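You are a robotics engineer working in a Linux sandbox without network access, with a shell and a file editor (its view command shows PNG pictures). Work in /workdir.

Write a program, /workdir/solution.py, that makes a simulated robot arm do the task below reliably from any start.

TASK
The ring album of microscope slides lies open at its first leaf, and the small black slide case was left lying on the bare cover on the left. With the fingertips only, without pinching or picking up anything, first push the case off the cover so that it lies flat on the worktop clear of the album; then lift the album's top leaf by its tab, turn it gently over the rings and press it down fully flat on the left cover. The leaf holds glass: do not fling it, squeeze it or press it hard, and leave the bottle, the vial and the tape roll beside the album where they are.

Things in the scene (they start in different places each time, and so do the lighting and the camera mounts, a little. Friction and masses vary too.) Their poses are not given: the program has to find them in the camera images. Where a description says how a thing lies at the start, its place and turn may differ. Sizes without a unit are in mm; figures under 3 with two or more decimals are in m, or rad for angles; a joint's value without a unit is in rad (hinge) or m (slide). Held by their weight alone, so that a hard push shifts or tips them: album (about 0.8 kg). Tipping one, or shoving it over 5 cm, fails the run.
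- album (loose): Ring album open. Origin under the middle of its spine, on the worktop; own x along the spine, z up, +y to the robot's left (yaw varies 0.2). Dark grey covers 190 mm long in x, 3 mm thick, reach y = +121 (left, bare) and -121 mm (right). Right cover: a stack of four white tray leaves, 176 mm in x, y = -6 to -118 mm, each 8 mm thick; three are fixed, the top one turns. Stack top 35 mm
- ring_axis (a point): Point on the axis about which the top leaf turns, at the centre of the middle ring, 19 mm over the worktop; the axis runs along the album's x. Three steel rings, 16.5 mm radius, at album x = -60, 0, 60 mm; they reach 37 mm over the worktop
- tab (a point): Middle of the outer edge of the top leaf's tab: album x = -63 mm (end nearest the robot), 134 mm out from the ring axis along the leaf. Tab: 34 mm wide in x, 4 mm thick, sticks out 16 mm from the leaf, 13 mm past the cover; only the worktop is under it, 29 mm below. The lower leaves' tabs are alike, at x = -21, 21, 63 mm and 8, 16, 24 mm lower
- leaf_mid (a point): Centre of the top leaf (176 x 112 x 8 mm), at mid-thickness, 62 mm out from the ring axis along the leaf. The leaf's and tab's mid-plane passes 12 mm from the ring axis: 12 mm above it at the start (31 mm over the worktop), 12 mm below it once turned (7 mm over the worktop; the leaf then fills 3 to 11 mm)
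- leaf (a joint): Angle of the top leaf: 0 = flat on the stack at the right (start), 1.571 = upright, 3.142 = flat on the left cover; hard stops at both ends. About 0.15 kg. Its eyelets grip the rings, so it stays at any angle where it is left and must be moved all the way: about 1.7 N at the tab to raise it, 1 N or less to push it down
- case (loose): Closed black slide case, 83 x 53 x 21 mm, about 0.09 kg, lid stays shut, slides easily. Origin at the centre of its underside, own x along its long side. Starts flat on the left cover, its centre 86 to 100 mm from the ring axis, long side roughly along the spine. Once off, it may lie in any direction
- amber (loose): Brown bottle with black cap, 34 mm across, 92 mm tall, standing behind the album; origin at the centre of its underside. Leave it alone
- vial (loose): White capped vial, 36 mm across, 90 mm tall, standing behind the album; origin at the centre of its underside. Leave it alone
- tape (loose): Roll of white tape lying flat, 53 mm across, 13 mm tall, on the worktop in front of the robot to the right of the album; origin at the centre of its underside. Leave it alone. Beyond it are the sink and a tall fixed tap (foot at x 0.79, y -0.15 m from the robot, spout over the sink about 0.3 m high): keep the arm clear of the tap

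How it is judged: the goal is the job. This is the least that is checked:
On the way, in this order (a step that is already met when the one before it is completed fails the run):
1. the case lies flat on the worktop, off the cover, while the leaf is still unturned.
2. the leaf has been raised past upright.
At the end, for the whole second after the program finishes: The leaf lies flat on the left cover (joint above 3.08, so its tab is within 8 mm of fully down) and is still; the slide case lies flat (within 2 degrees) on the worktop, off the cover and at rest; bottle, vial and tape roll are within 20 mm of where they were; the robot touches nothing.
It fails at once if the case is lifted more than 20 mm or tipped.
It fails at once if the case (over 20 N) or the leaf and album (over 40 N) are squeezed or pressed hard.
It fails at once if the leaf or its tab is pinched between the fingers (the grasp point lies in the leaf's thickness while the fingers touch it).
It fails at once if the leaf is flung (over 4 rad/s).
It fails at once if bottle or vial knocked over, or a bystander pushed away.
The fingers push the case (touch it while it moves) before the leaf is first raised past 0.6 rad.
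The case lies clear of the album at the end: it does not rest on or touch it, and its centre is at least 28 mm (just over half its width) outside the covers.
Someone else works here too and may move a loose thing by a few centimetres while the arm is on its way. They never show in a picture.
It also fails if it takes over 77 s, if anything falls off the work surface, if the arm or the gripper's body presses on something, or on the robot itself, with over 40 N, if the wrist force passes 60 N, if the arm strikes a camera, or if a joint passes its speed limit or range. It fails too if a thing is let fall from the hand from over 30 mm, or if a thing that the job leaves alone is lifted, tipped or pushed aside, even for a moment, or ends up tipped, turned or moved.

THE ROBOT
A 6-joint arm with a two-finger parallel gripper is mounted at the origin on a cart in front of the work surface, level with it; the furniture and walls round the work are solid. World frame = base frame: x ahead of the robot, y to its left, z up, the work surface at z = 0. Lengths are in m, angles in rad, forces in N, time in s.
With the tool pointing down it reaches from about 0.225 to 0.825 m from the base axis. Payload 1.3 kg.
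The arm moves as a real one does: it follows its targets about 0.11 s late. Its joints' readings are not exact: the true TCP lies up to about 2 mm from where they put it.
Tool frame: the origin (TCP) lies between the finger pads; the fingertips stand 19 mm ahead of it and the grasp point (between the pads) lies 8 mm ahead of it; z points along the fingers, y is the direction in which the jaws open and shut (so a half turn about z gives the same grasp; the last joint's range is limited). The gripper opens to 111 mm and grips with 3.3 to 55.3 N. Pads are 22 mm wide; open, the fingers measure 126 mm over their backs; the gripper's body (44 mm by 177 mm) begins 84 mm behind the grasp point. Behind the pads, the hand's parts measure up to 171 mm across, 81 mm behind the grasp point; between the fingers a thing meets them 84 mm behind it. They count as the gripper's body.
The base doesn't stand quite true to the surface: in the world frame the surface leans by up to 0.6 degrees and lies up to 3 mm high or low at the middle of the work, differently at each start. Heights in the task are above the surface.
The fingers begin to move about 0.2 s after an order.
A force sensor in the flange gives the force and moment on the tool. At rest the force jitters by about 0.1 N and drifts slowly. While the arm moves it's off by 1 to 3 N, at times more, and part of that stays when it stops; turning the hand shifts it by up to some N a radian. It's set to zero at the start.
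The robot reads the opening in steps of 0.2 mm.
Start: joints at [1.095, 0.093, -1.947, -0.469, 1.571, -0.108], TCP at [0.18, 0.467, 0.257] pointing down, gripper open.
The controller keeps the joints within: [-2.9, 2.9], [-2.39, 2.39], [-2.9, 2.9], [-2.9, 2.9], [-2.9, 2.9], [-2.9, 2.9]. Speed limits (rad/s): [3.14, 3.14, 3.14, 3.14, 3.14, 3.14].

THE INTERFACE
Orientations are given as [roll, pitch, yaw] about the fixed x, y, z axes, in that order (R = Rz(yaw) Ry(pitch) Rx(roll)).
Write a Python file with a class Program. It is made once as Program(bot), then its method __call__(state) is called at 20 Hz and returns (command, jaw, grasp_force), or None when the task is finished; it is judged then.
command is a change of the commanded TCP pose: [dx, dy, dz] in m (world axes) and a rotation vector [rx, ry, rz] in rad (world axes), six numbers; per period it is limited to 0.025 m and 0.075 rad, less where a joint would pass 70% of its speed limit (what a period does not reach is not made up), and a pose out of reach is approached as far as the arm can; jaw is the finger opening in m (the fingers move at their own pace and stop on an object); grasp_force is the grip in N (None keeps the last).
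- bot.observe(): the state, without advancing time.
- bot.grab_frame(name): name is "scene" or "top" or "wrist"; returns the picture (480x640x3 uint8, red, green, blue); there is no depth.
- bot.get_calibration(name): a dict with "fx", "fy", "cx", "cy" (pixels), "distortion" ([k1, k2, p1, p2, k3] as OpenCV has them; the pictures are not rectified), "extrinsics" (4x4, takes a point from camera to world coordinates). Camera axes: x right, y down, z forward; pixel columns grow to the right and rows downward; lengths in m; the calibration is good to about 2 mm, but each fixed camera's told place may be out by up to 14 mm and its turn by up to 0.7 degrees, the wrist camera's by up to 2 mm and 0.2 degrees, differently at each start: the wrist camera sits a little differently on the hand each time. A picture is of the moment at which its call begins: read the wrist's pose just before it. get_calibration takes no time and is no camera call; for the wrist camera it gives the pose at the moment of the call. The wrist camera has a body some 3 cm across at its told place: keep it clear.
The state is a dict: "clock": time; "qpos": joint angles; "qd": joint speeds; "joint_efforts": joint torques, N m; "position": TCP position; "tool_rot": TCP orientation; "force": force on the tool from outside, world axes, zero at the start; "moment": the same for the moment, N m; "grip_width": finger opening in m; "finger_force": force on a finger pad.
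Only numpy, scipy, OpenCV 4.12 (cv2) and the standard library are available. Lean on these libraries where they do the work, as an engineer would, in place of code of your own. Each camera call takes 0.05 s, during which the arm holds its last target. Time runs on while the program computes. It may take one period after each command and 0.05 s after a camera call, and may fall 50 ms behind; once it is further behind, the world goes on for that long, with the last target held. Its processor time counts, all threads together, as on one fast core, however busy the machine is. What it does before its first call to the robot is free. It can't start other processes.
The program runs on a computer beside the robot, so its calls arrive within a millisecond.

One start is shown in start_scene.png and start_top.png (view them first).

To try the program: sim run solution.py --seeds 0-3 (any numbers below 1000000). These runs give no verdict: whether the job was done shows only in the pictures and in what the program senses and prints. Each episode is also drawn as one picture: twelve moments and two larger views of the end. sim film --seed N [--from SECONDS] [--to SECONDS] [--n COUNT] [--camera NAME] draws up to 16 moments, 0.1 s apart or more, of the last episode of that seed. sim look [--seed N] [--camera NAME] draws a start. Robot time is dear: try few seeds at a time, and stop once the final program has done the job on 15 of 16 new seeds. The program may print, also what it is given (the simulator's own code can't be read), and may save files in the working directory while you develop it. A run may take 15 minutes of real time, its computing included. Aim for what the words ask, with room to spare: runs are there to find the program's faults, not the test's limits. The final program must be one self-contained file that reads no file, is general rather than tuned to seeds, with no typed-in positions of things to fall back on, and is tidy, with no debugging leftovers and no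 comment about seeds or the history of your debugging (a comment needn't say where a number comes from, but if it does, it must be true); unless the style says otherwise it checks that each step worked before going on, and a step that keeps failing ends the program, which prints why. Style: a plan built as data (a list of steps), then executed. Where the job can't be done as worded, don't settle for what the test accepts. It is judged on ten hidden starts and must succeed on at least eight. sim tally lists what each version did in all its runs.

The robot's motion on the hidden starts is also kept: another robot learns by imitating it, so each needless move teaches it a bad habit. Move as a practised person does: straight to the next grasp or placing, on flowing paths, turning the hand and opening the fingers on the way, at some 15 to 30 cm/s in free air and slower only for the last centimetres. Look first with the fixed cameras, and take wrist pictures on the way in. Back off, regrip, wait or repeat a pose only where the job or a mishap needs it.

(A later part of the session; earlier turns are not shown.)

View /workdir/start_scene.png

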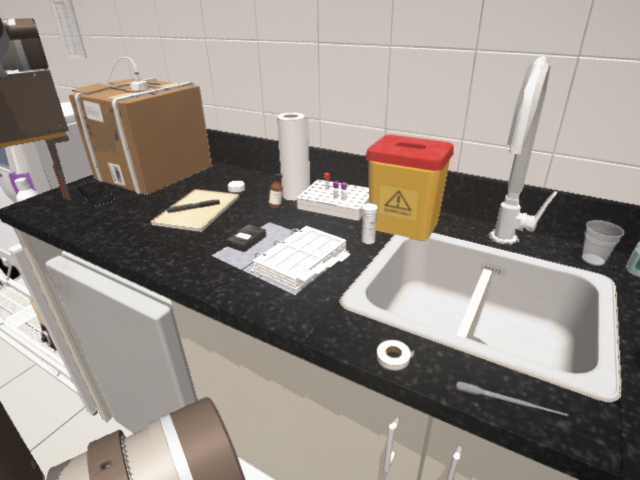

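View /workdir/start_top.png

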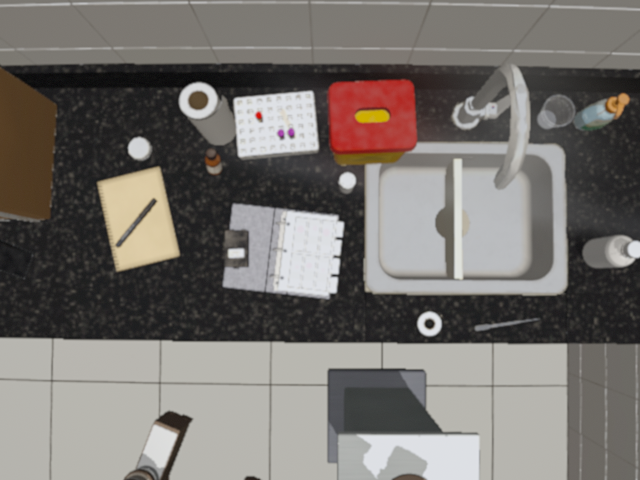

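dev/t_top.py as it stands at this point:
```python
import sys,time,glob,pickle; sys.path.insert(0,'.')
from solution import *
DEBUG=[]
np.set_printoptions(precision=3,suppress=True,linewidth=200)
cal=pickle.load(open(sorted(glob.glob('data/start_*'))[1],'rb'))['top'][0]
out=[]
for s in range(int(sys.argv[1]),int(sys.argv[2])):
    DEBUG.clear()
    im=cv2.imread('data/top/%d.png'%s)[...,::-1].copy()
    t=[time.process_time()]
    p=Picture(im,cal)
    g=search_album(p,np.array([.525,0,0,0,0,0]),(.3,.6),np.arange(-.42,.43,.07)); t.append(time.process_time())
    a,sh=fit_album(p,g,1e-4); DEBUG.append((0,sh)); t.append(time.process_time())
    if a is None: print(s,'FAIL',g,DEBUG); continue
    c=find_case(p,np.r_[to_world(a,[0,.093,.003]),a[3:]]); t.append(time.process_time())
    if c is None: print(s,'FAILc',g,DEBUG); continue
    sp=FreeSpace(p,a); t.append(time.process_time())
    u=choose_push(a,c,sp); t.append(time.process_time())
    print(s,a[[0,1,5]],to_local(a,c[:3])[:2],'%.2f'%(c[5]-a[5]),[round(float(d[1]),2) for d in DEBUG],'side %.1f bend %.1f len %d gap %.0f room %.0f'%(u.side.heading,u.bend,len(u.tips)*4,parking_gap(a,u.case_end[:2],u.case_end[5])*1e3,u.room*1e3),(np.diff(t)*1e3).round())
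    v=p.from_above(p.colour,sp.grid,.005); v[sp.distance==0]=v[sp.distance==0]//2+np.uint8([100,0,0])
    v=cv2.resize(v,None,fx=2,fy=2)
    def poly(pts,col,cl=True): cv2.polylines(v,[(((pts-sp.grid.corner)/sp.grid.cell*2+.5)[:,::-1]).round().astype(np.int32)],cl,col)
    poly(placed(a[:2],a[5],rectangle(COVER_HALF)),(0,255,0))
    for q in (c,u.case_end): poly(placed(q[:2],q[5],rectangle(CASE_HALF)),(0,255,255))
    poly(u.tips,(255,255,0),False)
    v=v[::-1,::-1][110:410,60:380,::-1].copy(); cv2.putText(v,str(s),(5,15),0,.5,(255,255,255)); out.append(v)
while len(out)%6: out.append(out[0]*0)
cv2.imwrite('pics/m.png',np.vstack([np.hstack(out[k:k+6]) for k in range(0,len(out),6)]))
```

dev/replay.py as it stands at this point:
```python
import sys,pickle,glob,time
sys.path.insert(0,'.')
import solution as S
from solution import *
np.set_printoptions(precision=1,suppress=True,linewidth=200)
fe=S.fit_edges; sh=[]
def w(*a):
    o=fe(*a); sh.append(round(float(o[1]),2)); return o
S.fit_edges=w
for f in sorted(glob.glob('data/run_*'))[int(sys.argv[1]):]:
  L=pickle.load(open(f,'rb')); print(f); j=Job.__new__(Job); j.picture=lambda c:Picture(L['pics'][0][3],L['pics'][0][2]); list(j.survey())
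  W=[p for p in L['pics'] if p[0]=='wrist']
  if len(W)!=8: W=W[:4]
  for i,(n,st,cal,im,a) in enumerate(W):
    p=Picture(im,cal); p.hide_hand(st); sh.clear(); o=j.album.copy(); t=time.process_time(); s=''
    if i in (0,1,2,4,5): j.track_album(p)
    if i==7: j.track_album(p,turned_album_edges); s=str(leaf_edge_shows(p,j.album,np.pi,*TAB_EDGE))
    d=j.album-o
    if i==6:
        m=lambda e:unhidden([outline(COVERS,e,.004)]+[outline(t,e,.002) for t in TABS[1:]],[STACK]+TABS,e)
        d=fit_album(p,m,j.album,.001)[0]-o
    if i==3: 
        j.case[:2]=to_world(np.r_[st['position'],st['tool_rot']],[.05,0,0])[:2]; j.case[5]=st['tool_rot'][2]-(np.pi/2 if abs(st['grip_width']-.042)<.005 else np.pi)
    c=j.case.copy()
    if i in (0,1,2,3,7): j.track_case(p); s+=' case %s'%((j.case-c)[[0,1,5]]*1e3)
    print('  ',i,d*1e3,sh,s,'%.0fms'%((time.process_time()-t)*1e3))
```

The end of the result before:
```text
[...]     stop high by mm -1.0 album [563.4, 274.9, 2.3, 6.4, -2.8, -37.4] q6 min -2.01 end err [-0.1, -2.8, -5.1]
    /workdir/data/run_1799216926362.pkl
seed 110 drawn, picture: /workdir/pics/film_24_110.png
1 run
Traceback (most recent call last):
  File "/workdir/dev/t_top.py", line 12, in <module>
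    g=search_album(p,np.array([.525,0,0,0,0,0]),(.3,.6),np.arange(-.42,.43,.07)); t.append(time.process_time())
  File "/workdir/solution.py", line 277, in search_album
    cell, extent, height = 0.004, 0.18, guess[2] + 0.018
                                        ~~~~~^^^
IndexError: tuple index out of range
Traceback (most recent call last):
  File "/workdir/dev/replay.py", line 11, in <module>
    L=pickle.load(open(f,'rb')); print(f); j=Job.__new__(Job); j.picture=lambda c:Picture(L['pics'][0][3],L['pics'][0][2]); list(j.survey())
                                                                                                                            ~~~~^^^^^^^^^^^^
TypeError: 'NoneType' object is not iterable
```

```bash
cd /workdir; sed -i 's/search_album(p,np/search_album(p,album_edges,np/; s/fit_album(p,g,/fit_album(p,album_edges,g,/' dev/t_top.py; sed -i 's/list(j.survey())/j.survey()/; s/if len(W)!=8: W=W\[:4\]/if len(W)!=8: continue/' dev/replay.py
OMP_NUM_THREADS=1 python3 dev/t_top.py 0 180 | sed 's/\[[^]]*\]$//' > data/tt.txt; awk '$(NF)<13 || /FAIL/ || $(NF-2)<13' data/tt.txt; grep -c "side 3.1" data/tt.txt; grep -o '\[0\.[0-9]*\] side' data/tt.txt | sort | head -3; OMP_NUM_THREADS=1 python3 dev/replay.py 4 | grep -E "^   [0-37] " | grep -v "1.0\]"; sim film --seed 110 --from 11 --to 27 --n 16
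```

View /workdir/pics/film_24_110.png

```text
44 [0.515 0.308 0.084] [-0.016  0.096] -0.07 [0.75] side 1.6 bend -3.0 len 80 gap 12 room 15 
64 [ 0.482  0.312 -0.128] [0.022 0.086] 0.04 [0.73] side 1.6 bend 0.0 len 80 gap 12 room 12 
111 [0.519 0.314 0.002] [0.018 0.087] 0.19 [0.79] side 3.1 bend -1.5 len 172 gap 11 room 15 
128 [ 0.545  0.324 -0.072] [-0.02   0.094] 0.13 [0.82] side 3.1 bend 0.0 len 136 gap 12 room 18 
146 [ 0.473  0.326 -0.088] [0.024 0.085] 0.08 [0.82] side 1.6 bend -1.5 len 80 gap 12 room 15 
160 [ 0.449  0.321 -0.016] [0.011 0.09 ] -0.19 [0.68] side 1.6 bend 1.5 len 80 gap 14 room 12 
174 [ 0.508  0.319 -0.079] [-0.017  0.092] 0.16 [0.74] side 3.1 bend 0.0 len 140 gap 12 room 15 
44
[0.63] side
[0.66] side
[0.66] side
   0 [ 4.7 17.9  1.8  0.2 -0.9  4.8] [0.44, 0.8, 0.82]  case [ 4.4 16.5  0.1] 50ms
   1 [ -0.3   0.5   4.8  -0.   -0.2 -11.2] [0.76, 0.75, 0.97]  case [0.4 1.  0.4] 47ms
   3 [0. 0. 0. 0. 0. 0.] [0.88]  case [-3.6 -6.4  0.4] 8ms
picture: /workdir/pics/part_2_110.png
```

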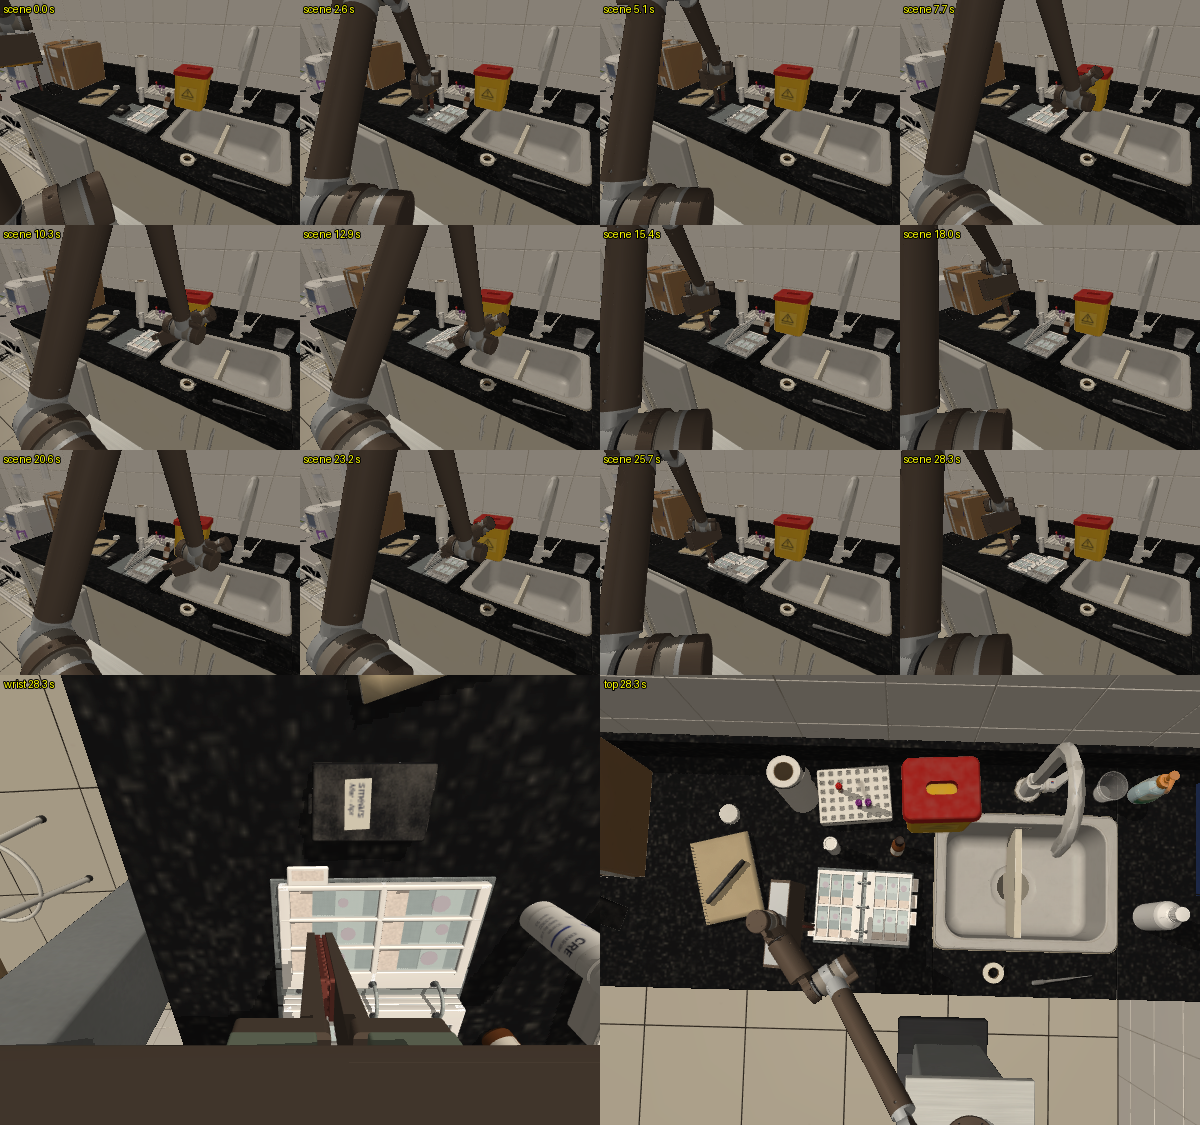

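```bash
cd /workdir; python3 - <<'E'
import pickle,glob,numpy as np,sys
sys.path.insert(0,'.')
from solution import *
for f in sorted(glob.glob('data/run_*'))[4:]:
    T=pickle.load(open(f,'rb'))['ticks']; o=[]
    for n in ('push','lift','turn'):
        X=[t for t in T if t[0].startswith(n)]
        if n=='turn': X=[t for t in X if to_local(t[4],t[3])[2]>20]
        if len(X)<3: continue
        F=np.array([t[1]['force'] for t in X]); o.append(max(np.linalg.norm(F[i]-F[max(0,i-11)]) for i in range(len(F))))
    X=[t for t in T if t[0].startswith('lift')]
    P=[t for t in T if t[0].startswith('push')]
    z=[to_local(t[4],t[3])[2] for t in P]
    print(np.round(o,1),'min tip z push %.1f'%(min(z)*1e3),X and 'hook z %.1f'%(1e3*min(to_local(t[4],t[3])[2] for t in X)))
E
cat solution.py; awk 'length>110' solution.py | wc -l; python3 -m pyflakes solution.py
```

```text
[3.6 3.1] min tip z push 10.6 hook z 16.7
[3.1 3.5] min tip z push 5.2 hook z 16.6
[2.1 3.1] min tip z push 4.4 hook z 16.5
[2.4 3.4] min tip z push 10.4 hook z 16.5
[2.3 2.7] min tip z push 10.6 hook z 16.7
[2.6 3.4] min tip z push 6.0 hook z 16.5
[4.3] min tip z push 9.7 []
[2.5 3.5] min tip z push 10.7 hook z 16.7
[2.1 3. ] min tip z push 10.7 hook z 16.5
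[3.1 3. ] min tip z push 10.4 hook z 16.2
[2.5 2.9] min tip z push 10.6 hook z 16.5
[2.2 2.8] min tip z push 10.6 hook z 16.3
[2.8 3.3] min tip z push 10.7 hook z 16.2
[2.5 3.4] min tip z push 10.6 hook z 16.5
[2.3 3.4] min tip z push 10.5 hook z 15.9
[2.6 3.2] min tip z push 10.7 hook z 16.3
[2.7 3.6] min tip z push 10.3 hook z 16.5
"""Push the slide case off the album's cover, then turn the top leaf onto that cover.

The job is the list PLAN at the end of this file; Program executes it step by step.
A thing's pose is [x, y, z, roll, pitch, yaw]. The hand's pose is [x, y, z, yaw, tilt]:
the point between the fingertips, the heading of the camera side of the hand, and how far
the fingers are swung from straight down towards that heading.
"""
from collections import Counter, deque, namedtuple

import cv2
import numpy as np
from scipy.ndimage import uniform_filter1d
from scipy.optimize import least_squares
from scipy.spatial.transform import Rotation

cv2.setNumThreads(1)

# ---------------------------------------------------------------- geometry

COVER_HALF = np.array([0.095, 0.121])
COVER_TOP = 0.003
AXIS_HEIGHT = 0.019
TAB_X = -0.063
TAB_HALF_WIDTH = 0.017
TAB_REACH = 0.134           # from the ring axis along the leaf
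TAB_UNDERSIDE = 0.010       # from the ring axis across the leaf
CASE_HALF = np.array([0.0415, 0.0265])
CASE_HEIGHT = 0.021
CASE_ON_COVER = (0, 0.093, COVER_TOP)       # middle of the search for it, in the album's frame
LABEL_HALF = np.array([0.0092, 0.0172])     # the white label on its lid
LABEL_X = -0.009
LABEL_SKEW = 0.055

# Boxes as (low corner, high corner) in the album's frame.
COVERS = ((-0.095, -0.121, 0.0), (0.095, 0.121, 0.003))
STACK = ((-0.088, -0.118, 0.003), (0.088, -0.006, 0.035))
RING_PLATE = ((-0.080, -0.007, 0.003), (0.080, 0.007, 0.005))
LEFT_COVER = ((-0.095, 0.026, 0.002), (0.095, 0.121, 0.003))    # a dark groove parts it from the spine
SPINE = ((-0.095, -0.0235, 0.002), (0.095, 0.0235, 0.003))
TABS = [((TAB_X + 0.042 * i - TAB_HALF_WIDTH, -TAB_REACH, 0.029 - 0.008 * i),
         (TAB_X + 0.042 * i + TAB_HALF_WIDTH, -0.118, 0.033 - 0.008 * i)) for i in range(4)]
TURNED_LEAF = ((-0.088, 0.006, 0.003), (0.088, 0.118, 0.011))
TURNED_TAB = ((TAB_X - TAB_HALF_WIDTH, 0.118, 0.005), (TAB_X + TAB_HALF_WIDTH, TAB_REACH, 0.009))

# Edges of the top leaf as (start, end, outward), each (x, along the leaf, across it).
LEAF_FAR_END = ((0.088, 0.07, 0.016), (0.088, 0.114, 0.016), (1, 0, 0))
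TAB_EDGE = ((TAB_X - 0.015, TAB_REACH, 0.012), (TAB_X + 0.015, TAB_REACH, 0.012), (0, 1, 0))

START_TCP = np.array([0.18, 0.467, 0.257])  # the controller's first target
START_YAW = 1.203
TIP_AHEAD = 0.019           # of the TCP
FINGER_HALF_WIDTH = 0.011
FINGER_THICKNESS = 0.008
REACH = (0.225, 0.825)


class StepFailed(Exception):
    """A step, or the check after it, did not work out."""


def turn(pose):
    return Rotation.from_euler("xyz", pose[3:]).as_matrix()


def to_world(pose, points):
    return np.asarray(points) @ turn(pose).T + pose[:3]


def to_local(pose, points):
    return (np.asarray(points) - pose[:3]) @ turn(pose)


def heading(angle):
    return np.stack([np.cos(angle), np.sin(angle)], axis=-1)


def placed(centre, yaw, points):
    """Plane points (n, 2) of a body put at centres (..., 2) with yaws (...): (..., n, 2)."""
    ex, ey = heading(yaw)[..., None, :], heading(yaw + np.pi / 2)[..., None, :]
    return centre[..., None, :] + points[:, :1] * ex + points[:, 1:] * ey


def rectangle(half, per_side=1):
    """Points round a centred rectangle, anticlockwise from a corner."""
    corners = half * np.array([[1, 1], [-1, 1], [-1, -1], [1, -1], [1, 1]])
    return np.vstack([np.linspace(a, b, per_side, endpoint=False)
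                      for a, b in zip(corners, corners[1:])])


def outside_by(points, centre, half):
    """Distance of plane points from an axis-aligned rectangle; zero inside it."""
    return np.linalg.norm(np.maximum(np.abs(points - centre) - half, 0), axis=-1)


def leaf_point(angle, x, along, across):
    """Album coordinates of a point fixed to the leaf when that stands at the given angle."""
    c, s = np.cos(angle), np.sin(angle)
    return np.stack(np.broadcast_arrays(
        x, across * s - along * c, AXIS_HEIGHT + along * s + across * c), axis=-1)


# ---------------------------------------------------------------- pictures

class Grid:
    """A level raster: rows run along x and columns along y."""

    def __init__(self, centre, half, cell):
        self.cell = cell
        self.corner = np.asarray(centre[:2]) - half
        self.shape = tuple(np.round(2 * np.broadcast_to(half, 2) / cell).astype(int) + 1)

    def point(self, index):
        return self.corner + self.cell * np.asarray(index)

    def index(self, points):
        index = np.round((points - self.corner) / self.cell).astype(int)
        return tuple(np.moveaxis(np.clip(index, 0, np.array(self.shape) - 1), -1, 0))

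    def points(self):
        return self.point(np.moveaxis(np.indices(self.shape), 0, -1))


class Picture:
    """An undistorted picture with its camera's pose and a mask of where the scene shows."""

    def __init__(self, image, calibration):
        c = calibration
        self.matrix = np.array([[c["fx"], 0, c["cx"]], [0, c["fy"], c["cy"]], [0, 0, 1]])
        self.colour = cv2.undistort(image, self.matrix, np.asarray(c["distortion"]))
        self.grey = cv2.cvtColor(self.colour, cv2.COLOR_RGB2GRAY).astype(np.float32)
        self.eye = np.asarray(c["extrinsics"])[:3, 3]
        self.projection = self.matrix @ np.linalg.inv(c["extrinsics"])[:3]
        self.clear = np.zeros(self.grey.shape, np.float32)
        self.clear[3:-3, 3:-3] = 1

    def project(self, points):
        p = points @ self.projection[:, :3].T + self.projection[:, 3]
        return p[..., :2] / np.maximum(p[..., 2:], 1e-3)

    def hide_hand(self, state):
        """Mask the fingers and the gripper's body."""
        tool = np.r_[state["position"], state["tool_rot"]]
        gap = state["grip_width"] / 2
        parts = [[(x, y, z) for x in (-0.024, 0.024) for y in (-0.1, 0.1) for z in (-0.072, -0.1)]]
        for side in (-1, 1):
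            parts.append([(x, side * (gap + y), z) for x in (-0.013, 0.013)
                          for z, back in ((0.021, 0.010), (-0.075, 0.018)) for y in (-0.002, back)])
        for part in parts:
            pixels = self.project(to_world(tool, part)).astype(np.int32)
            cv2.fillConvexPoly(self.clear, cv2.convexHull(pixels), 0)

    def from_above(self, layer, grid, height):
        """One of the picture's layers resampled on a grid at the given height."""
        cell, (x, y) = grid.cell, grid.corner
        plane = np.array([[0, cell, x], [cell, 0, y], [0, 0, height], [0, 0, 1]])
        return cv2.warpPerspective(layer, self.projection @ plane, grid.shape[::-1],
                                   flags=cv2.INTER_LINEAR | cv2.WARP_INVERSE_MAP)

    def edge_profiles(self, edges, radius):
        """Pixels and image normals of world edges, and the fall in brightness across them."""
        pixels = self.project(edges.points)
        along = self.project(edges.points + 1e-3 * edges.along) - pixels
        normals = along[:, ::-1] * [1, -1] / (np.linalg.norm(along, axis=1, keepdims=True) + 1e-9)
        outward = self.project(edges.points + 1e-3 * edges.outward) - pixels
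        normals *= np.sign(np.sum(normals * outward, axis=1, keepdims=True))
        steps = np.arange(-radius - 2, radius + 3)[:, None]
        at = (pixels[:, None] + steps * normals[:, None]).astype(np.float32)
        grey = cv2.remap(self.grey, at, None, cv2.INTER_LINEAR)
        seen = cv2.remap(self.clear, at, None, cv2.INTER_NEAREST).all(axis=1)
        return pixels, normals, grey[:, :-2] - grey[:, 2:], seen


# Sample points on edges, with the edge's direction and the direction of its darker side.
Edges = namedtuple("Edges", "points along outward")
EDGE_CONTRAST = 22          # grey levels
MIN_ALBUM_MATCH = 0.45      # shares of an outline that must be found in a picture
SURE_ALBUM_MATCH = 0.82
MIN_LABEL_MATCH = 0.75
SEARCH_TURNS = np.arange(-0.21, 0.22, 0.07)
USUAL_TOP_ERROR = 0.018
SEARCH_RANGE = 0.07         # how far a thing may be from where it was last seen


def edges_to_world(pose, edges):
    rotation = turn(pose).T
    return Edges(edges.points @ rotation + pose[:3], edges.along @ rotation, edges.outward @ rotation)


def outline(box, eye, spacing):
    """Edges of a box's silhouette: the foot of each side that faces the eye, else its top."""
    low, high = np.array(box)
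    rows = []
    for axis in (0, 1):
        other = 1 - axis
        count = max(2, int((high[other] - low[other]) / spacing))
        for sign, face in ((-1, low[axis]), (1, high[axis])):
            points = np.empty((count, 3))
            points[:, axis] = face
            points[:, other] = np.linspace(low[other] + 0.003, high[other] - 0.003, count)
            points[:, 2] = low[2] if sign * (eye[axis] - face) > 0 else high[2]
            rows.append(np.broadcast_arrays(points, np.eye(3)[other], sign * np.eye(3)[axis]))
    return np.concatenate(rows, axis=1)


def unhidden(parts, boxes, eye):
    """The points of the outlines that none of the boxes hides from the eye."""
    rows = np.concatenate(parts, axis=1)
    start = rows[0] + 0.001 * rows[2]
    ray = eye - start + 1e-9
    visible = np.ones(len(start), bool)
    for low, high in boxes:
        a, b = (low - start) / ray, (high - start) / ray
        enter, leave = np.minimum(a, b).max(axis=1), np.maximum(a, b).min(axis=1)
        visible &= (leave < enter) | (leave < 0)
    return Edges(*rows[:, visible])


def album_edges(eye):
    """The unturned album's covers, stack and tabs; from close by, also the spine's details."""
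    stack = outline(STACK, eye, 0.005)
    on_plate = (stack[2, :, 1] > 0) & (stack[0, :, 2] < AXIS_HEIGHT)
    parts = [outline(COVERS, eye, 0.005), stack[:, ~on_plate]]
    parts += [outline(tab, eye, 0.003) for tab in TABS]
    if eye[2] < 0.6:
        for box, sign in ((LEFT_COVER, -1), (SPINE, 1), (RING_PLATE, 1)):
            rows = outline(box, eye, 0.008)
            parts.append(rows[:, rows[2, :, 1] == sign])
    return unhidden(parts, [STACK] + TABS, eye)


def turned_album_edges(eye):
    """The left cover with the leaf and its tab lying on it."""
    parts = [outline(LEFT_COVER, eye, 0.004), outline(TURNED_LEAF, eye, 0.004), outline(TURNED_TAB, eye, 0.001)]
    return unhidden(parts, [TURNED_LEAF, TURNED_TAB], eye)


def fit_edges(picture, edges, guess, spread, radii):
    """The pose that lays the edges on the picture's, and the share of them that it matches.

    Blur and overexposure make bright things look larger, so that growth is fitted as well.
    """
    change = np.zeros(7)        # of the pose in units of its spread, then the growth in pixels
    for radius in radii:
        pose = guess + change[:6] * spread
        pixels, normals, fall, seen = picture.edge_profiles(edges_to_world(pose, edges), radius)
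        peak = fall[:, 1:-1].argmax(axis=1) + 1
        before, at, after = (fall[np.arange(len(peak)), peak + k] for k in (-1, 0, 1))
        good = seen & (at > EDGE_CONTRAST) & (at >= before) & (at >= after)
        if good.sum() < 20:
            return guess, 0.0
        offset = peak - radius - 1 + (before - after) / np.minimum(2 * (before + after - 2 * at), -1e-3)
        found = (pixels + offset[:, None] * normals)[good]
        points, normals = edges.points[good], normals[good]

        def misfit(change):
            moved = picture.project(to_world(guess + change[:6] * spread, points))
            return np.sum((moved - found) * normals, axis=1) + change[6]

        def residuals(change):
            """Stray edge points count for little; a change from the guess counts in full."""
            error = misfit(change)
            return np.r_[error / np.hypot(1, 2 * error / radius), change]

        change = least_squares(residuals, change, max_nfev=5).x
    return guess + change[:6] * spread, np.sum(np.abs(misfit(change)) < 1.3) / seen.sum()


def best_match(image, templates, method):
    """Which template correlates best with the image, and the index of its centre there."""
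    peaks = [cv2.minMaxLoc(cv2.matchTemplate(image, t, method)) for t in templates]
    best = int(np.argmax([peak[1] for peak in peaks]))
    return best, np.array(peaks[best][3][::-1]) + len(templates[best]) // 2


def search_album(picture, model, guess, half_range=SEARCH_RANGE, turns=SEARCH_TURNS):
    """Rough pose of the album: correlate its outline with the picture's gradients."""
    cell, extent, height = 0.004, 0.18, guess[2] + 0.018
    grid = Grid(guess, np.add(half_range, extent), cell)
    grey = picture.from_above(cv2.blur(picture.grey, (3, 3)), grid, height)
    clear = cv2.erode(picture.from_above(picture.clear, grid, height), None)
    slope = np.dstack(np.gradient(grey))
    slope *= (clear / np.hypot(np.linalg.norm(slope, axis=2), 15))[..., None]
    edges, patch, templates = model(to_local(guess, picture.eye)), Grid(guess, extent, cell), []
    for angle in turns:
        points, _, outward = edges_to_world(guess + [0, 0, 0, 0, 0, angle], edges)
        ray = points - picture.eye
        on_plane = picture.eye + ray * (height - picture.eye[2]) / ray[:, 2:]
        template = np.zeros(patch.shape + (2,), np.float32)
        template[patch.index(on_plane[:, :2])] = -outward[:, :2]
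        templates.append(cv2.blur(template, (3, 3)))
    best, index = best_match(slope, templates, cv2.TM_CCORR)
    return np.r_[grid.point(index), guess[2:5], guess[5] + turns[best]]


def fit_album(picture, model, guess, height_spread):
    """The album's pose near a guess, and the share of the model's outline that matches."""
    spread = np.array([0.02, 0.02, height_spread, height_spread / 2, height_spread / 2, 0.1])
    return fit_edges(picture, model(to_local(guess, picture.eye)), guess, spread, (7, 4, 3))


def find_case(picture, guess):
    """The case's pose near a guess, from the white label on its black lid, or None."""
    cell, extent = 0.002, 0.024
    yaws = guess[5] + LABEL_SKEW + np.arange(-0.45, 0.46, 0.15)
    grid, patch = Grid(guess, SEARCH_RANGE + extent, cell), Grid((0, 0), extent, cell)
    grey = picture.from_above(picture.grey, grid, guess[2] + CASE_HEIGHT)
    cells, templates = patch.points().reshape(-1, 2), []
    for yaw in yaws:
        local = placed(np.zeros(2), -yaw, cells).reshape(patch.shape + (2,))
        white = np.clip(1 - outside_by(local, 0, LABEL_HALF - cell / 2) / cell, 0, 1)
        templates.append(white.astype(np.float32))
< truncated lines 329-569 >
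...bot):
        self.bot = bot
        self.arm = Arm(bot.observe())
        self.album = self.case = self.space = self.push = None
        self.album_from_top = None      # kept until the wrist camera has placed the top view
        self.in_sight = False           # whether the last wrist picture showed what was sought
        self.leaf_raised = False
        self.stop_angle = None          # at which the pressed leaf stopped the fingers

    def picture(self, camera):
        state, calibration = self.bot.observe(), self.bot.get_calibration(camera)
        picture = Picture(self.bot.grab_frame(camera), calibration)
        if camera == "wrist":
            picture.hide_hand(state)
        return picture

    def glance(self):
        """A wrist picture taken without stopping."""
        yield from self.arm.straddle_pause()
        return self.picture("wrist")

    def track_album(self, picture, model=album_edges):
        """Update the album's pose, also if it has been moved. Returns whether it was seen."""
        pose, share = fit_album(picture, model, self.album, 0.003)
        if share < SURE_ALBUM_MATCH:
            searched = fit_album(picture, model, search_album(picture, model, self.album), 0.003)
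            pose, share = max((pose, share), searched, key=lambda fit: fit[1])
        if share > MIN_ALBUM_MATCH:
            self.album = pose
        return share > MIN_ALBUM_MATCH

    def track_case(self, picture):
        """Update the case's pose, also if it has been moved. Returns whether it was seen."""
        place = to_local(self.album, self.case[:3])[:2]
        on_cover = outside_by(place, 0, COVER_HALF) < CASE_HALF[1]
        guess = np.r_[to_world(self.album, [*place, COVER_TOP * on_cover]), self.album[3:5], self.case[5]]
        pose = find_case(picture, guess)
        if pose is not None:
            self.case = pose
        return pose is not None

    def run_guarded(self, leg):
        """Follow the route to the end of a leg, and fail if the force on the hand jumps."""
        arm, recent = self.arm, deque(maxlen=12)

        def bumped():
            recent.append(arm.state["force"])
            return np.linalg.norm(recent[-1] - recent[0]) > BUMP_FORCE

        if (yield from arm.run(leg, bumped)):
            arm.halt()
            raise StepFailed("the fingers met something firm")

    def back_off(self):
        """After a mishap: draw the fingers back along their length, then rise clear."""
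        arm = self.arm
        height = OVER_LEAF if self.leaf_raised else 0.1
        if arm.hand[2] < height:
            back = arm.hand - np.r_[hand_rotation(arm.hand).apply([0, 0, 0.04]), 0, 0]
            above = back + max(height - back[2], 0) * UP
            arm.set_route([Leg("back off", arm.curve_to(above, back - above), 0.15)])
            yield from arm.run("back off")

    # -- finding things

    def survey(self):
        picture = self.picture("top")
        middle = np.array([np.mean(REACH), 0, 0, 0, 0, 0])
        rough = search_album(picture, album_edges, middle, (np.ptp(REACH) / 2, 0.6),
                             np.arange(-0.42, 0.43, 0.07))
        album, share = fit_album(picture, album_edges, rough, 1e-4)
        if share > MIN_ALBUM_MATCH:
            self.album = self.album_from_top = album
            self.case = find_case(picture, np.r_[to_world(album, CASE_ON_COVER), album[3:]])
            self.space = FreeSpace(picture, album)

    def check_found(self):
        if self.case is None:
            raise StepFailed("the top camera does not show the album with the case on it")

    # -- the case

    def route_case(self):
        """Choose the push; set the route down beside the case, along the push and up again."""
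        arm = self.arm
        self.push = push = choose_push(self.album, self.case, self.space, self.push)
        worktop = self.album[2] - (push.tips - self.album[:2]) @ turn(self.album)[:2, 2]
        z = worktop + np.linspace(*PUSH_HEIGHT, len(worktop))
        path = np.column_stack([push.tips, z, push.yaws, np.zeros_like(z)])
        beside = path[0] - np.r_[RUN_UP * heading(path[0, 3]), 0, 0, 0]
        away = path[-1] - np.r_[0.008 * heading(path[-1, 3]), 0, 0, 0]
        over = beside + (OVER_CASE - PUSH_HEIGHT[0]) * UP
        approach = arm.curve_to(over, 0.3 * length(over - arm.hand) * UP)
        pace = PUSH_SPEED * np.hypot(1, METRIC[3] * push.bend)
        arm.jaw = push.side.jaw
        arm.set_route([
            Leg("approach", approach, np.minimum(0.08 + 1.8 * length(approach - over), FREE_SPEED)),
            Leg("descend", bezier(beside + 0.012 * UP, beside, (beside + 2 * path[0]) / 3), 0.07),
            Leg("push", path, np.minimum(0.06 + 0.02 * np.arange(len(path)), pace)),
            Leg("clear", bezier(path[-1], away, away + (OVER_CASE - PUSH_HEIGHT[1]) * UP), FREE_SPEED),
            Leg("rise", [away + 0.08 * UP], FREE_SPEED)])

    def place_top_view(self):
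        """Find the top camera's error from where it and the wrist camera see the album."""
        if np.linalg.norm((self.album - self.album_from_top)[:2]) > USUAL_TOP_ERROR:
            picture = self.picture("top")       # the album may have been moved since the survey
            rough = search_album(picture, album_edges, self.album_from_top)
            pose, share = fit_album(picture, album_edges, rough, 1e-4)
            if share > MIN_ALBUM_MATCH / 2:     # the arm hides part of it by now
                self.album_from_top = pose
        self.space.shift = (self.album - self.album_from_top)[:2]
        self.case[:2] += self.space.shift
        self.album_from_top = None

    def reach_case(self):
        """Fly to just above the start of the push, correcting from wrist pictures on the way."""
        arm = self.arm
        self.route_case()
        for distance in (0.19, 0.085, 0.025):
            yield from arm.run("approach", lambda: arm.left_of("approach") < distance)
            picture = yield from self.glance()
            if self.track_album(picture) and self.album_from_top is not None:
                self.place_top_view()
            self.in_sight = self.track_case(picture)
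            self.route_case()

    def check_lined_up(self):
        if not self.in_sight or self.album_from_top is not None:
            raise StepFailed("the wrist camera does not show the case on the album")
        if self.push.room < MIN_ROOM:
            raise StepFailed("there is no free worktop to push the case to")

    def push_case(self):
        yield from self.run_guarded("push")
        self.case = self.push.case_end
        yield from self.arm.run("clear")
        self.route_leaf()

    def check_case_parked(self):
        if not self.track_case((yield from self.glance())):
            raise StepFailed("the case is not to be seen")
        self.require_gap(MIN_GAP - 0.003)

    def require_gap(self, least):
        gap = parking_gap(self.album, self.case[:2], self.case[5])
        if gap < least:
            raise StepFailed(f"the case is only {max(gap, 0) * 1000:.0f} mm clear of the album")

    # -- the leaf

    def at_leaf(self, angle, along, across):
        """Hand poses that put the fingertips' upper edge at a point of the leaf's frame."""
        edge = leaf_point(angle, TAB_X, along, across)
        share = np.clip((angle - LIFTED) / (NEARLY_FLAT - LIFTED), 0, 1)
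        tilt = HOOK_TILT + (PRESS_TILT - HOOK_TILT) * share ** 2 * (3 - 2 * share)
        yaw = np.full_like(tilt, max(self.album[5] + np.pi / 2, MIN_HOOK_YAW))
        sideways = np.concatenate([np.cos(tilt)[..., None] * heading(yaw), np.sin(tilt)[..., None]], axis=-1)
        tip = to_world(self.album, edge) - FINGER_HALF_WIDTH * sideways
        return np.concatenate([tip, np.stack([yaw, tilt], axis=-1)], axis=-1)

    def leaf_arc(self, start, end):
        """Hand poses that carry the leaf between two angles.

        The fingertips ease outwards on the way up and inwards on the way down, so that their
        friction on the tab opposes the sideways push on the album instead of adding to it.
        """
        angles = np.linspace(start, end, 80)
        along = HOOK_REACH + np.interp(angles, [0, 1.3, 1.6, 2.7], [0, 0.003, 0.003, -0.003])
        return self.at_leaf(angles, along, np.interp(angles, [0, LIFTED], [HOOK_DEPTH, TAB_UNDERSIDE]))

    def route_leaf(self):
        """Set the route over the stack, under the tab from outside, and round the rings."""
        arm = self.arm
        entry = self.at_leaf(0.0, TAB_REACH + 0.012, 0.015)
        slip = bezier(entry, self.at_leaf(0.0, TAB_REACH + 0.007, HOOK_DEPTH),
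                      self.at_leaf(0.0, TAB_REACH + 0.002, HOOK_DEPTH), self.leaf_arc(0, LIFTED)[0])
        lead_in = (slip[0] - slip[1]) / length(slip[0] - slip[1])
        if self.leaf_raised:
            outside = np.r_[entry[:2], OVER_LEAF, entry[3:]]
            approach = bezier(arm.hand, outside, outside, entry + 0.2 * lead_in, entry)
        else:
            approach = arm.curve_to(entry, 0.33 * length(entry - arm.hand) * lead_in)
        arm.jaw = 0.0
        arm.set_route([
            Leg("approach", approach, np.minimum(0.05 + 1.8 * length(approach - entry), FREE_SPEED)),
            Leg("slip under", slip, np.linspace(0.05, 0.025, len(slip))),
            Leg("lift", self.leaf_arc(0, LIFTED), np.linspace(0.04, 0.18, 80).clip(0, 0.11)),
            Leg("turn", self.leaf_arc(LIFTED, NEARLY_FLAT - 0.3), np.linspace(0.1, 0.4, 80).clip(0.11, TURN_SPEED)),
            Leg("lower", self.leaf_arc(NEARLY_FLAT - 0.3, NEARLY_FLAT), np.linspace(TURN_SPEED, 0.03, 80)),
            Leg("press", self.leaf_arc(NEARLY_FLAT, np.pi + 0.09), 0.02)])

    def cross_to_tab(self):
        self.route_leaf()
        yield from self.arm.run("approach", lambda: self.arm.left_of("approach") < 0.11)

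    def check_still_parked(self):
        """Look again at album and case, either of which may have been moved meanwhile."""
        if not self.leaf_raised:
            picture = yield from self.glance()
            self.track_album(picture)
            self.track_case(picture)
            self.require_gap(MIN_GAP / 2)
            self.route_leaf()

    def close_in_on_tab(self):
        yield from self.arm.run("approach", lambda: self.arm.left_of("approach") < 0.035)

    def check_tab_ahead(self):
        """With its leaf raised the album no longer matches its model: then its last pose stands."""
        if not self.leaf_raised:
            if not self.track_album((yield from self.glance())):
                raise StepFailed("the wrist camera does not show the album")
            self.route_leaf()

    def lift_tab(self):
        yield from self.run_guarded("lift")

    def finger_angle(self):
        """The angle of a leaf that rests on the fingertips where they are now."""
        state = self.bot.observe()
        tool = np.r_[state["position"], state["tool_rot"]]
        _, y, z = to_local(self.album, to_world(tool, [FINGER_HALF_WIDTH, 0, TIP_AHEAD]))
        return np.pi / 2 + np.arctan2(y, z - AXIS_HEIGHT) - TAB_UNDERSIDE / HOOK_REACH

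    def check_leaf_lifted(self):
        if not self.leaf_raised:
            yield from self.arm.straddle_pause()
            angle = self.finger_angle()
            if not leaf_edge_shows(self.picture("wrist"), self.album, angle, *LEAF_FAR_END):
                raise StepFailed("the leaf has not come up with the fingers")
        self.leaf_raised = True

    def turn_leaf(self):
        """Carry the leaf over the rings and lower it until the cover pushes back."""
        arm, forces = self.arm, []

        def resisted():
            forces.append(arm.state["force"][2])
            return min(forces[-2:]) - np.median(forces[:4]) > PRESS_FORCE

        yield from self.run_guarded("lower")
        felt = yield from arm.run("press", resisted)
        self.stop_angle = self.finger_angle() if felt else None
        arm.halt()

    def check_pressed(self):
        if self.stop_angle is None or abs(self.stop_angle - np.pi) > FLAT_TOLERANCE:
            raise StepFailed("the leaf was not felt to stop flat on the cover")

    def withdraw(self):
        arm = self.arm
        arm.set_route([Leg("withdraw", [arm.hand + 0.08 * UP], FREE_SPEED)])
        yield from arm.run("withdraw")

    def check_leaf_flat(self):
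        picture = yield from self.glance()
        self.track_album(picture, turned_album_edges)
        self.track_case(picture)
        if not leaf_edge_shows(picture, self.album, np.pi, *TAB_EDGE):
            raise StepFailed("the leaf's tab does not show flat beside the cover")

    def check_case_clear(self):
        self.require_gap(0.002)


# ---------------------------------------------------------------- the plan

# Actions and checks that take time are generators and yield once per control period. When one
# fails, the hand backs off and the plan resumes at retry_from, or ends if that is None.
Step = namedtuple("Step", "name act check retry_from")
PLAN = [
    Step("survey", Job.survey, Job.check_found, "survey"),
    Step("reach the case", Job.reach_case, Job.check_lined_up, "reach the case"),
    Step("push the case off", Job.push_case, Job.check_case_parked, "reach the case"),
    Step("cross to the tab", Job.cross_to_tab, Job.check_still_parked, "reach the case"),
    Step("close in on the tab", Job.close_in_on_tab, Job.check_tab_ahead, "cross to the tab"),
    Step("lift the tab", Job.lift_tab, Job.check_leaf_lifted, "cross to the tab"),
    Step("turn the leaf and press it flat", Job.turn_leaf, Job.check_pressed, "cross to the tab"),
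    Step("withdraw", Job.withdraw, Job.check_leaf_flat, "cross to the tab"),
    Step("confirm the case lies clear", None, Job.check_case_clear, None),
]
MAX_TRIES = 3
GRIP_FORCE = 5.0


class Program:
    def __init__(self, bot):
        self.job = Job(bot)
        self.periods = self.execute(PLAN)

    def execute(self, plan):
        """Work through the plan; yields once for each control period."""
        names, failures, index = [step.name for step in plan], Counter(), 0
        while index < len(plan):
            step = plan[index]
            try:
                for part in filter(None, (step.act, step.check)):
                    yield from part(self.job) or ()
                index += 1
            except StepFailed as reason:
                failures[step.name] += 1
                print(f"'{step.name}' failed: {reason}")
                if step.retry_from is not None:
                    yield from self.job.back_off()
                if step.retry_from is None or failures[step.name] == MAX_TRIES:
                    print(f"Giving up at '{step.name}'.")
                    return
                index = names.index(step.retry_from)
        print("Done: the case is off the cover and the leaf is turned.")

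    def __call__(self, state):
        arm = self.job.arm
        arm.state = state
        for _ in self.periods:
            return arm.command(), arm.jaw, GRIP_FORCE
        return None
2
```

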